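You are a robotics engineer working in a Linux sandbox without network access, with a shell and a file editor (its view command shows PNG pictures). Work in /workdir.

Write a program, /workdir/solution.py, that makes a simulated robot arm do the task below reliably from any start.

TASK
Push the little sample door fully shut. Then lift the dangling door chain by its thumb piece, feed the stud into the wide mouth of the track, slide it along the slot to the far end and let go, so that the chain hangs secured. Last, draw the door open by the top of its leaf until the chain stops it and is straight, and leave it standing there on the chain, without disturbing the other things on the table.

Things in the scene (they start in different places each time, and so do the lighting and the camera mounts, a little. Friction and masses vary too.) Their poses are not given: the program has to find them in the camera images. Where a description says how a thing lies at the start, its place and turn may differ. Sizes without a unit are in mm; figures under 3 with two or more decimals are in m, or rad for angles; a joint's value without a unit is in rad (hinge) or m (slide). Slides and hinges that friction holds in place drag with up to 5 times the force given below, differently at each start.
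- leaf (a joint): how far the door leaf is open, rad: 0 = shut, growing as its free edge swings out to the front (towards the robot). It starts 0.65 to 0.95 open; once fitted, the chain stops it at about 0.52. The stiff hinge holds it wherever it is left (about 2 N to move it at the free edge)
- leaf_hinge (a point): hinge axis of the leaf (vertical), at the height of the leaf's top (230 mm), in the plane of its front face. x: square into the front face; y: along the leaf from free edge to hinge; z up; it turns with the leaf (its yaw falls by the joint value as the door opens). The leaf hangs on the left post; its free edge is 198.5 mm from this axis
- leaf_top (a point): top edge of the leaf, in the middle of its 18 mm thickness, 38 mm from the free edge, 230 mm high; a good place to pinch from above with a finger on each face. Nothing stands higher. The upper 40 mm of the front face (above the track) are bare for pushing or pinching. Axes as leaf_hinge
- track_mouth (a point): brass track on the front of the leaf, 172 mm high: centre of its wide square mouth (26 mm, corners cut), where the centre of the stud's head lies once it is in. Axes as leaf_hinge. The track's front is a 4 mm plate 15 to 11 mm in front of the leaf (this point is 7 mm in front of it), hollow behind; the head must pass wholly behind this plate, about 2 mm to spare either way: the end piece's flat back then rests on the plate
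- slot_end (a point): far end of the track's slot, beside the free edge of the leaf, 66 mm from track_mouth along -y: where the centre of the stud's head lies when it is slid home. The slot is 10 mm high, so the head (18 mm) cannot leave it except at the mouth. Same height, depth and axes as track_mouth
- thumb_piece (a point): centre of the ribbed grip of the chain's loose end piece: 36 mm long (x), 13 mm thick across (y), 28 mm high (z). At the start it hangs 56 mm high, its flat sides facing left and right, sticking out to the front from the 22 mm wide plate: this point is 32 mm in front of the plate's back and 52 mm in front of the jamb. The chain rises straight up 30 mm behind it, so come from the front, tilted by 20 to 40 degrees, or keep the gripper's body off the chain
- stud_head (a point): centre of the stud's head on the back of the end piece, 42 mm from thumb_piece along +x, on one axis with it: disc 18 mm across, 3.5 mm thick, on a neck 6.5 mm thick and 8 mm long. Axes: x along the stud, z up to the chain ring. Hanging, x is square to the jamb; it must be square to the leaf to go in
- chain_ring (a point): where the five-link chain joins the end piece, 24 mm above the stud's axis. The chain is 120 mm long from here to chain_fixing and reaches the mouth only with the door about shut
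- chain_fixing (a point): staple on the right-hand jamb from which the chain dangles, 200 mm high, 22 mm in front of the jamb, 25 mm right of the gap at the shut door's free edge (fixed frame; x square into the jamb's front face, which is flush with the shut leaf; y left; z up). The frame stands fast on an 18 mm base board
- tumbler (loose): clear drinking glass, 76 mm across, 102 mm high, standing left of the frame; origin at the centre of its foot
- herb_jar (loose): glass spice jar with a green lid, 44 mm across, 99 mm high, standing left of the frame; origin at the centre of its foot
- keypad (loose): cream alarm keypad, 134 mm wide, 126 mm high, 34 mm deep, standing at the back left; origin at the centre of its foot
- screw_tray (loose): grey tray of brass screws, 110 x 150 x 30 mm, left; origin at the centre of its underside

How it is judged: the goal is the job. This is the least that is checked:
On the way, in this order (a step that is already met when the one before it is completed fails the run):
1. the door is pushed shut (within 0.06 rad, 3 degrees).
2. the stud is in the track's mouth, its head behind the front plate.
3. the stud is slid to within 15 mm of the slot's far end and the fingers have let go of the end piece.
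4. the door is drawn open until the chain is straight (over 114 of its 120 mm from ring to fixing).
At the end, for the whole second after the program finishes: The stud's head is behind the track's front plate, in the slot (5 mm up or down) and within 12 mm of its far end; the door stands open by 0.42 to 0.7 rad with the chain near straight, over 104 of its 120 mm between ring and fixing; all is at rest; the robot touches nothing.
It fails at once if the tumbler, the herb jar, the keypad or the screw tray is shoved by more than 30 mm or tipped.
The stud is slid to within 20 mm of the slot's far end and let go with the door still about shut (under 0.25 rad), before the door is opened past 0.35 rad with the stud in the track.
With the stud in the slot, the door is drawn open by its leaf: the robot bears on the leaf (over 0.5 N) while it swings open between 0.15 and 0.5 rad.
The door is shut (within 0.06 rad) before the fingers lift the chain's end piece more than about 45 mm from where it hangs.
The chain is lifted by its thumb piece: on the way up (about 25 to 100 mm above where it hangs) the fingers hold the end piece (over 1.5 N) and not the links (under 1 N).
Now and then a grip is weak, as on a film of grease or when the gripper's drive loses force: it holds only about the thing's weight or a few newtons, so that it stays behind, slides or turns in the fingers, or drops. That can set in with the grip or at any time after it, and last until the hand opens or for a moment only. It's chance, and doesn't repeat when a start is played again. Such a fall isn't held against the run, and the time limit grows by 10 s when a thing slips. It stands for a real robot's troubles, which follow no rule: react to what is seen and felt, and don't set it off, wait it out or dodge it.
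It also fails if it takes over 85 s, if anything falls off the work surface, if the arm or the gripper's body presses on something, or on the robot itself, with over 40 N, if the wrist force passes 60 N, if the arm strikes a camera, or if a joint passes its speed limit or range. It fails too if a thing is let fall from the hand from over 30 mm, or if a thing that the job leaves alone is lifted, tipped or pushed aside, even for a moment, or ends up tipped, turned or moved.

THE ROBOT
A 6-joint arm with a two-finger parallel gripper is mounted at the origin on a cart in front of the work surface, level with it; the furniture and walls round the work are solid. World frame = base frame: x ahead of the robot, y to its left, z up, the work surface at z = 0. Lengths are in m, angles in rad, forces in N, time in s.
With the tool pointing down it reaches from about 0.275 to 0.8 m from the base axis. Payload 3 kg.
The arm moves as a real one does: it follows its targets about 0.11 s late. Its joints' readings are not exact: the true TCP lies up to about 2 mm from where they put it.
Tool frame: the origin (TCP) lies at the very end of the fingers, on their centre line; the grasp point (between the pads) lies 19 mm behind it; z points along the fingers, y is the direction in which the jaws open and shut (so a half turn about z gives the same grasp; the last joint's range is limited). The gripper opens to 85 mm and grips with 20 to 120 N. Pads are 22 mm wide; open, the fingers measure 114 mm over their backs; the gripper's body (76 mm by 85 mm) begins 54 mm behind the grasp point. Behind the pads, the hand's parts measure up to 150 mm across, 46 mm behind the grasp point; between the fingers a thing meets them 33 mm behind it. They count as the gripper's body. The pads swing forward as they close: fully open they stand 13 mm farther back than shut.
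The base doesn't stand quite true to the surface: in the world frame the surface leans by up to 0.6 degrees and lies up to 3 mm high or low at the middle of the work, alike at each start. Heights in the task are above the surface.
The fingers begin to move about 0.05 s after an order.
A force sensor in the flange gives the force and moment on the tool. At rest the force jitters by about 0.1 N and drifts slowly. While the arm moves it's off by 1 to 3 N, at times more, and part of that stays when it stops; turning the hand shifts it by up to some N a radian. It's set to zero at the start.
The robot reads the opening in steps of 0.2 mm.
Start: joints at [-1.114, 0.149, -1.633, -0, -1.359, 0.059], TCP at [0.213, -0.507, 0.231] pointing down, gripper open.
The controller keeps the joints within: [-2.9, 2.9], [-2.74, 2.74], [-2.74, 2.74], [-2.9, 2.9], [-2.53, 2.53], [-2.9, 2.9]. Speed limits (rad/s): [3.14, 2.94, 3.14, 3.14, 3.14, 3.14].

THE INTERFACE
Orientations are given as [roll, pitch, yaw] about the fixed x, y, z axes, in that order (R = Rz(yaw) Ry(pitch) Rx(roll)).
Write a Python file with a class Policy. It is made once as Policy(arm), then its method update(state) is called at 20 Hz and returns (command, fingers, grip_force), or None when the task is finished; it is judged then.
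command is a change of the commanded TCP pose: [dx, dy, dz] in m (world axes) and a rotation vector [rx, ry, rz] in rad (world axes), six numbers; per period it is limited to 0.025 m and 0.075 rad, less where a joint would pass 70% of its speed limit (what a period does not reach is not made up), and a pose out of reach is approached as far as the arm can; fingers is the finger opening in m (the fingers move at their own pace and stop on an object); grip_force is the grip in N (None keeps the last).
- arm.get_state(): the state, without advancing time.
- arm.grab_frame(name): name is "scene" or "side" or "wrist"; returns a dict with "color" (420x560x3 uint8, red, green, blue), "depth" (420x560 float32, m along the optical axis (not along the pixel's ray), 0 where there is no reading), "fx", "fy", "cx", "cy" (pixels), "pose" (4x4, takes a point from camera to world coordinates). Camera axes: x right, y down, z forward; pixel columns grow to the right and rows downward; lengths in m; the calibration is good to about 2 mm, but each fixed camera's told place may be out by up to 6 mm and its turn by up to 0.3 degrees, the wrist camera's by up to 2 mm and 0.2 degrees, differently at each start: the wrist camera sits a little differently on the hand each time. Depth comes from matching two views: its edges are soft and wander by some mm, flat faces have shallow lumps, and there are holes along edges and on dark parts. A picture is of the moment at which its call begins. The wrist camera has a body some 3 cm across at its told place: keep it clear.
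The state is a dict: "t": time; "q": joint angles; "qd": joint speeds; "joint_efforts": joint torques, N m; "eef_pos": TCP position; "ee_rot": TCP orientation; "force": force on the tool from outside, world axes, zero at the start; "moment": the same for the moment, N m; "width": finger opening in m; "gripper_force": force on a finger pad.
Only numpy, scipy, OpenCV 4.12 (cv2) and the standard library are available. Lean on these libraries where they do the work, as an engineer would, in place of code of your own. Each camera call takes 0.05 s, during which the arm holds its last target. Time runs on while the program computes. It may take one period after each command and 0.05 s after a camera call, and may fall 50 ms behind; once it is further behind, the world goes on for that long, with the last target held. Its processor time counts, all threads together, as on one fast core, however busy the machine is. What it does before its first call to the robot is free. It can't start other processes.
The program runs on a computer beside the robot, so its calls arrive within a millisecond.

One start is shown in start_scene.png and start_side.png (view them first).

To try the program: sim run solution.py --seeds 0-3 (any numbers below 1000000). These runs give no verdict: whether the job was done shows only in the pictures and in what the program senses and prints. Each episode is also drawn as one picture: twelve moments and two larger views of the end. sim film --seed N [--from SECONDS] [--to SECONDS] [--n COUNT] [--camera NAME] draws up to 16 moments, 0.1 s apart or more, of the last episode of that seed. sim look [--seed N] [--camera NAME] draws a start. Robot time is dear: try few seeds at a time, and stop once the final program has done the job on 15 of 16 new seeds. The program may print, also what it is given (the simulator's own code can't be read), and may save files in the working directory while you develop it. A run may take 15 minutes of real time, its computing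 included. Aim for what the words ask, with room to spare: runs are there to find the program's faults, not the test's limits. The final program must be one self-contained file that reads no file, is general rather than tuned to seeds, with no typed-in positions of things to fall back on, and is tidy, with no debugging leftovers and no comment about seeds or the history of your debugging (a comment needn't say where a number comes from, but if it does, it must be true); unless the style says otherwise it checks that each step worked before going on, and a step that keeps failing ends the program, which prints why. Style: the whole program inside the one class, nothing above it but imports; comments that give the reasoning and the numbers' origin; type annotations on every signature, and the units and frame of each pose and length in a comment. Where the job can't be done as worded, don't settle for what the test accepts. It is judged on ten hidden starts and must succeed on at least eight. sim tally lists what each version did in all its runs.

View /workdir/start_scene.png

View /workdir/start_side.png

```bash
cd /workdir; ls -la; sim --help; sim run --help; sim look --help; sim film --help; nproc; python3 -c "import matplotlib; print(matplotlib.__version__)"; python3 --version
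```

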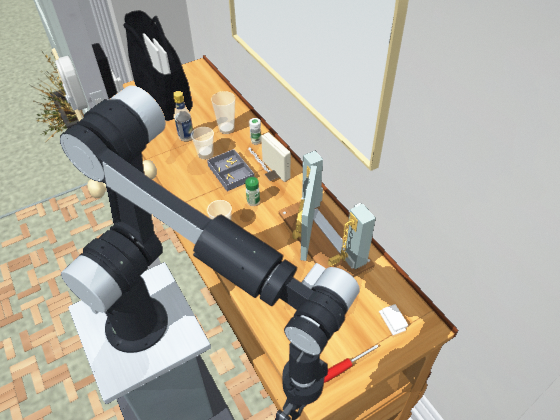

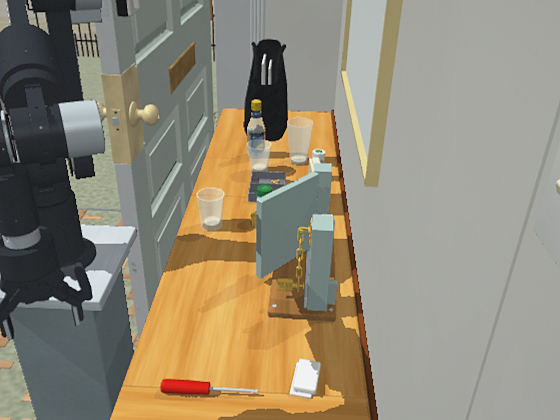

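```text
total 676
drwxr-xr-x  3 agent agent   4096 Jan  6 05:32 .
drwxr-xr-x 23 root  root    4096 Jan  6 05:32 ..
drwxr-xr-x  2 agent agent   4096 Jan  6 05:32 pics
-rw-r--r--  1 agent agent 366078 Jan  1  1970 start_scene.png
-rw-r--r--  1 agent agent 307766 Jan  1  1970 start_side.png
usage: sim [-h] {run,look,film,tally} ...

positional arguments:
  {run,look,film,tally}

options:
  -h, --help            show this help message and exit
usage: sim run [-h] [--seeds SEEDS] [--film] program

positional arguments:
  program

options:
  -h, --help     show this help message and exit
  --seeds SEEDS
  --film
usage: sim look [-h] [--seed SEED] [--camera CAMERA]

options:
  -h, --help       show this help message and exit
  --seed SEED
  --camera CAMERA
usage: sim film [-h] [--seed SEED] [--from START] [--to STOP] [--n N]
                [--camera CAMERA]

options:
  -h, --help       show this help message and exit
  --seed SEED
  --from START
  --to STOP
  --n N
  --camera CAMERA
4
Python 3.13.15
Traceback (most recent call last):
  File "<string>", line 1, in <module>
    import matplotlib; print(matplotlib.__version__)
    ^^^^^^^^^^^^^^^^^
ModuleNotFoundError: No module named 'matplotlib'
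```

```bash
cd /workdir; sim look --seed 1; sim look --seed 2 --camera side; sim look --seed 2 --camera wrist; ls pics; sim tally
```

```text
picture: /workdir/pics/look_1.png
picture: /workdir/pics/look_2.png
picture: /workdir/pics/look_3.png
look_1.png
look_2.png
look_3.png
no runs yet
```

View /workdir/pics/look_1.png

View /workdir/pics/look_2.png

View /workdir/pics/look_3.png

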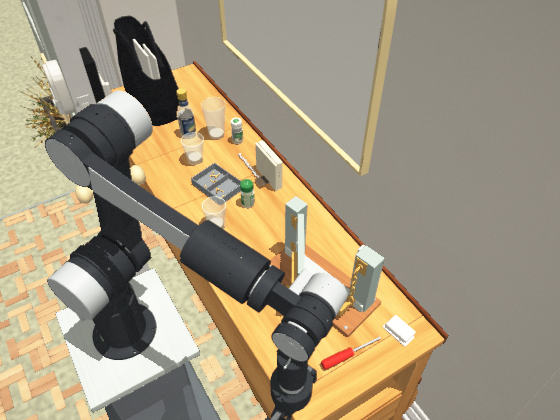

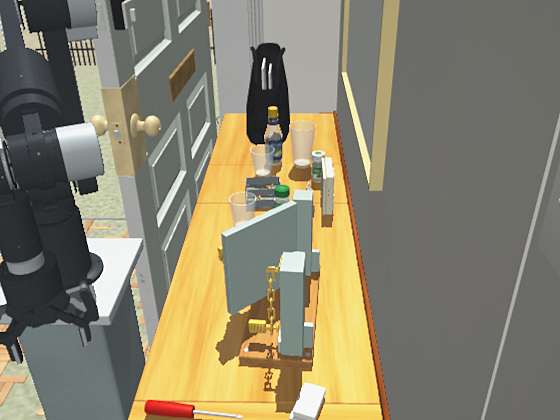

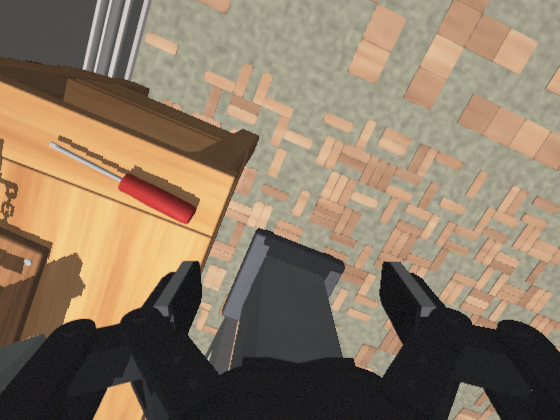

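```bash
cd /workdir; mkdir -p d; cat > probe.py <<'E'
import numpy as np, pickle, time, os
class Policy:
    def __init__(s, arm):
        s.arm=arm
    def update(s, st):
        print(st)
        fr={n:s.arm.grab_frame(n) for n in ("scene","side","wrist")}
        for n,f in fr.items(): print(n,f['fx'],f['fy'],f['cx'],f['cy'],'\n',np.round(f['pose'],4))
        k=len([x for x in os.listdir('/workdir/d') if x.startswith('p0_')])
        pickle.dump((st,fr),open(f'/workdir/d/p0_{k}.pkl','wb'))
        return None
E
sim run probe.py --seeds 0-3; ls d pics
```

```text
seed 0: ran (1.45 s)
  peaks (forces smoothed over 0.04 s; joint_speed as a share of its limit): {'wrist_N': 0.02, 'joint_speed': 0.0}
  printed:
    {'t': 0.0, 'q': array([-1.11410745e+00,  1.49606459e-01, -1.63354007e+00,  7.98454990e-05,
           -1.35949940e+00,  5.88946438e-02]), 'qd': array([ 0.00136387, -0.00055953, -0.00235093, -0.00089815, -0.00115652,
            0.00042176]), 'joint_efforts': array([ 1.30418998e-01, -3.46836568e+01,  2.01465640e+01, -6.93839549e-01,
           -4.43089703e-03,  3.16659007e-03]), 'eef_pos': array([ 0.2129888 , -0.5068188 ,  0.23075177]), 'ee_rot': array([-3.14157673e+00,  1.05604812e-03, -1.17301887e+00]), 'force': array([0., 0., 0.]), 'moment': array([-5.39419678e-05, -7.58980720e-04,  4.59115331e-04]), 'gripper_force': 0.0, 'width': 0.08537399999999999}
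    scene 516.5303763756597 516.5303763756597 279.3515329246134 205.6453818204368 
     [[ 0.8476 -0.4078  0.3396 -0.0153]
     [-0.5301 -0.6212  0.5771 -0.842 ]
     [-0.0244 -0.6692 -0.7427  1.2804]
     [ 0.      0.      0.      1.    ]]
    side 546.370805664877 546.370805664877 275.76786709381 205.0742241850048 
     [[ 0.9993 -0.0057 -0.0364  0.5572]
     [ 0.0285 -0.5083  0.8607 -1.0859]
     [-0.0235 -0.8611 -0.5078  0.8165]
     [ 0.      0.      0.      1.    ]]
    wrist 307.7155627548335 307.7155627548335 279.636981556579 204.16102434013897 
     [[-9.221e-01 -3.699e-01 -1.138e-01  2.454e-01]
     [-3.870e-01  8.810e-01  2.722e-01 -5.751e-01]
     [-4.000e-04  2.950e-01 -9.555e-01  3.730e-01]
     [ 0.000e+00  0.000e+00  0.000e+00  1.000e+00]]
seed 1: ran (1.45 s)
  peaks (forces smoothed over 0.04 s; joint_speed as a share of its limit): {'wrist_N': 0.02, 'joint_speed': 0.0}
  printed:
    {'t': 0.0, 'q': array([-1.11410498e+00,  1.49608720e-01, -1.63354352e+00,  7.73887325e-05,
           -1.35949870e+00,  5.89011722e-02]), 'qd': array([-1.22004766e-04,  4.87907413e-04, -2.03401660e-03, -9.33091777e-05,
            2.97821012e-03,  2.29659358e-03]), 'joint_efforts': array([ 1.32152631e-01, -3.46941401e+01,  2.01505207e+01, -6.92652306e-01,
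            4.40331288e-03,  7.41351773e-03]), 'eef_pos': array([ 0.21298878, -0.50681742,  0.23074896]), 'ee_rot': array([-3.14157943e+00,  1.06090488e-03, -1.17302242e+00]), 'force': array([0., 0., 0.]), 'moment': array([0.00879702, 0.00586434, 0.00331481]), 'gripper_force': 0.0, 'width': 0.08537399999999999}
    scene 516.5303763756597 516.5303763756597 279.3515329246134 205.6453818204368 
     [[ 8.5190e-01 -3.8890e-01  3.5080e-01  9.0000e-04]
     [-5.2380e-01 -6.2840e-01  5.7520e-01 -8.2360e-01]
     [-3.2000e-03 -6.7370e-01 -7.3900e-01  1.2829e+00]
     [ 0.0000e+00  0.0000e+00  0.0000e+00  1.0000e+00]]
    side 546.370805664877 546.370805664877 275.76786709381 205.0742241850048 
     [[ 0.9987  0.0146 -0.0482  0.5748]
     [ 0.0485 -0.5352  0.8433 -1.0809]
     [-0.0135 -0.8446 -0.5353  0.8396]
     [ 0.      0.      0.      1.    ]]
    wrist 307.7155627548335 307.7155627548335 279.636981556579 204.16102434013897 
     [[-9.221e-01 -3.699e-01 -1.138e-01  2.454e-01]
     [-3.870e-01  8.810e-01  2.722e-01 -5.751e-01]
     [-4.000e-04  2.950e-01 -9.555e-01  3.730e-01]
     [ 0.000e+00  0.000e+00  0.000e+00  1.000e+00]]
seed 2: ran (1.45 s)
  peaks (forces smoothed over 0.04 s; joint_speed as a share of its limit): {'wrist_N': 0.02, 'joint_speed': 0.0}
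  printed:
    {'t': 0.0, 'q': array([-1.11410166e+00,  1.49608805e-01, -1.63354193e+00,  7.96153379e-05,
           -1.35950139e+00,  5.89031523e-02]), 'qd': array([-0.00038996, -0.00085363,  0.00116723,  0.00077137,  0.00193707,
           -0.00115819]), 'joint_efforts': array([ 1.30447717e-01, -3.47011870e+01,  2.01462516e+01, -6.93998921e-01,
           -3.70548988e-03, -5.78991027e-03]), 'eef_pos': array([ 0.21299099, -0.50681622,  0.23074958]), 'ee_rot': array([-3.14157733e+00,  1.06221337e-03, -1.17302154e+00]), 'force': array([0., 0., 0.]), 'moment': array([-0.00013504,  0.00127801,  0.00096374]), 'gripper_force': 0.0, 'width': 0.08537399999999999}
    scene 516.5303763756597 516.5303763756597 279.3515329246134 205.6453818204368 
     [[ 0.857  -0.3823  0.3455 -0.0199]
     [-0.5153 -0.6381  0.5721 -0.8423]
     [ 0.0017 -0.6684 -0.7438  1.289 ]
     [ 0.      0.      0.      1.    ]]
    side 546.370805664877 546.370805664877 275.76786709381 205.0742241850048 
     [[ 0.9993  0.0025 -0.0386  0.5799]
     [ 0.0346 -0.504   0.863  -1.0859]
     [-0.0173 -0.8637 -0.5037  0.8347]
     [ 0.      0.      0.      1.    ]]
    wrist 307.7155627548335 307.7155627548335 279.636981556579 204.16102434013897 
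     [[-9.221e-01 -3.699e-01 -1.138e-01  2.454e-01]
     [-3.870e-01  8.810e-01  2.722e-01 -5.751e-01]
     [-4.000e-04  2.950e-01 -9.555e-01  3.730e-01]
     [ 0.000e+00  0.000e+00  0.000e+00  1.000e+00]]
seed 3: ran (1.45 s)
  peaks (forces smoothed over 0.04 s; joint_speed as a share of its limit): {'wrist_N': 0.02, 'joint_speed': 0.0}
  printed:
    {'t': 0.0, 'q': array([-1.11410405e+00,  1.49608361e-01, -1.63354439e+00,  7.93348509e-05,
           -1.35949538e+00,  5.88998717e-02]), 'qd': array([-7.43813821e-04,  1.18271313e-03,  3.59848002e-05,  1.19909532e-03,
            2.10625587e-04, -6.53603344e-04]), 'joint_efforts': array([ 1.23756598e-01, -3.47130267e+01,  2.01444505e+01, -6.85029894e-01,
            6.70227796e-05, -1.17766565e-03]), 'eef_pos': array([ 0.21299009, -0.50681757,  0.23074862]), 'ee_rot': array([-3.14157737e+00,  1.05821802e-03, -1.17302060e+00]), 'force': array([0., 0., 0.]), 'moment': array([-0.0069254 ,  0.00108471,  0.00527941]), 'gripper_force': 0.0, 'width': 0.08537399999999999}
    scene 516.5303763756597 516.5303763756597 279.3515329246134 205.6453818204368 
     [[ 0.8718 -0.3523  0.3405 -0.0103]
     [-0.4896 -0.6516  0.5794 -0.8306]
     [ 0.0177 -0.6718 -0.7405  1.2932]
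     [ 0.      0.      0.      1.    ]]
    side 546.370805664877 546.370805664877 275.76786709381 205.0742241850048 
     [[ 0.999   0.0383 -0.0231  0.5568]
     [ 0.0396 -0.5186  0.8541 -1.0884]
     [ 0.0207 -0.8542 -0.5196  0.8315]
     [ 0.      0.      0.      1.    ]]
    wrist 307.7155627548335 307.7155627548335 279.636981556579 204.16102434013897 
     [[-9.221e-01 -3.699e-01 -1.138e-01  2.454e-01]
     [-3.870e-01  8.810e-01  2.722e-01 -5.751e-01]
     [-4.000e-04  2.950e-01 -9.555e-01  3.730e-01]
     [ 0.000e+00  0.000e+00  0.000e+00  1.000e+00]]
4 run
d:
p0_0.pkl
p0_1.pkl
p0_2.pkl
p0_3.pkl

pics:
look_1.png
look_2.png
look_3.png
```

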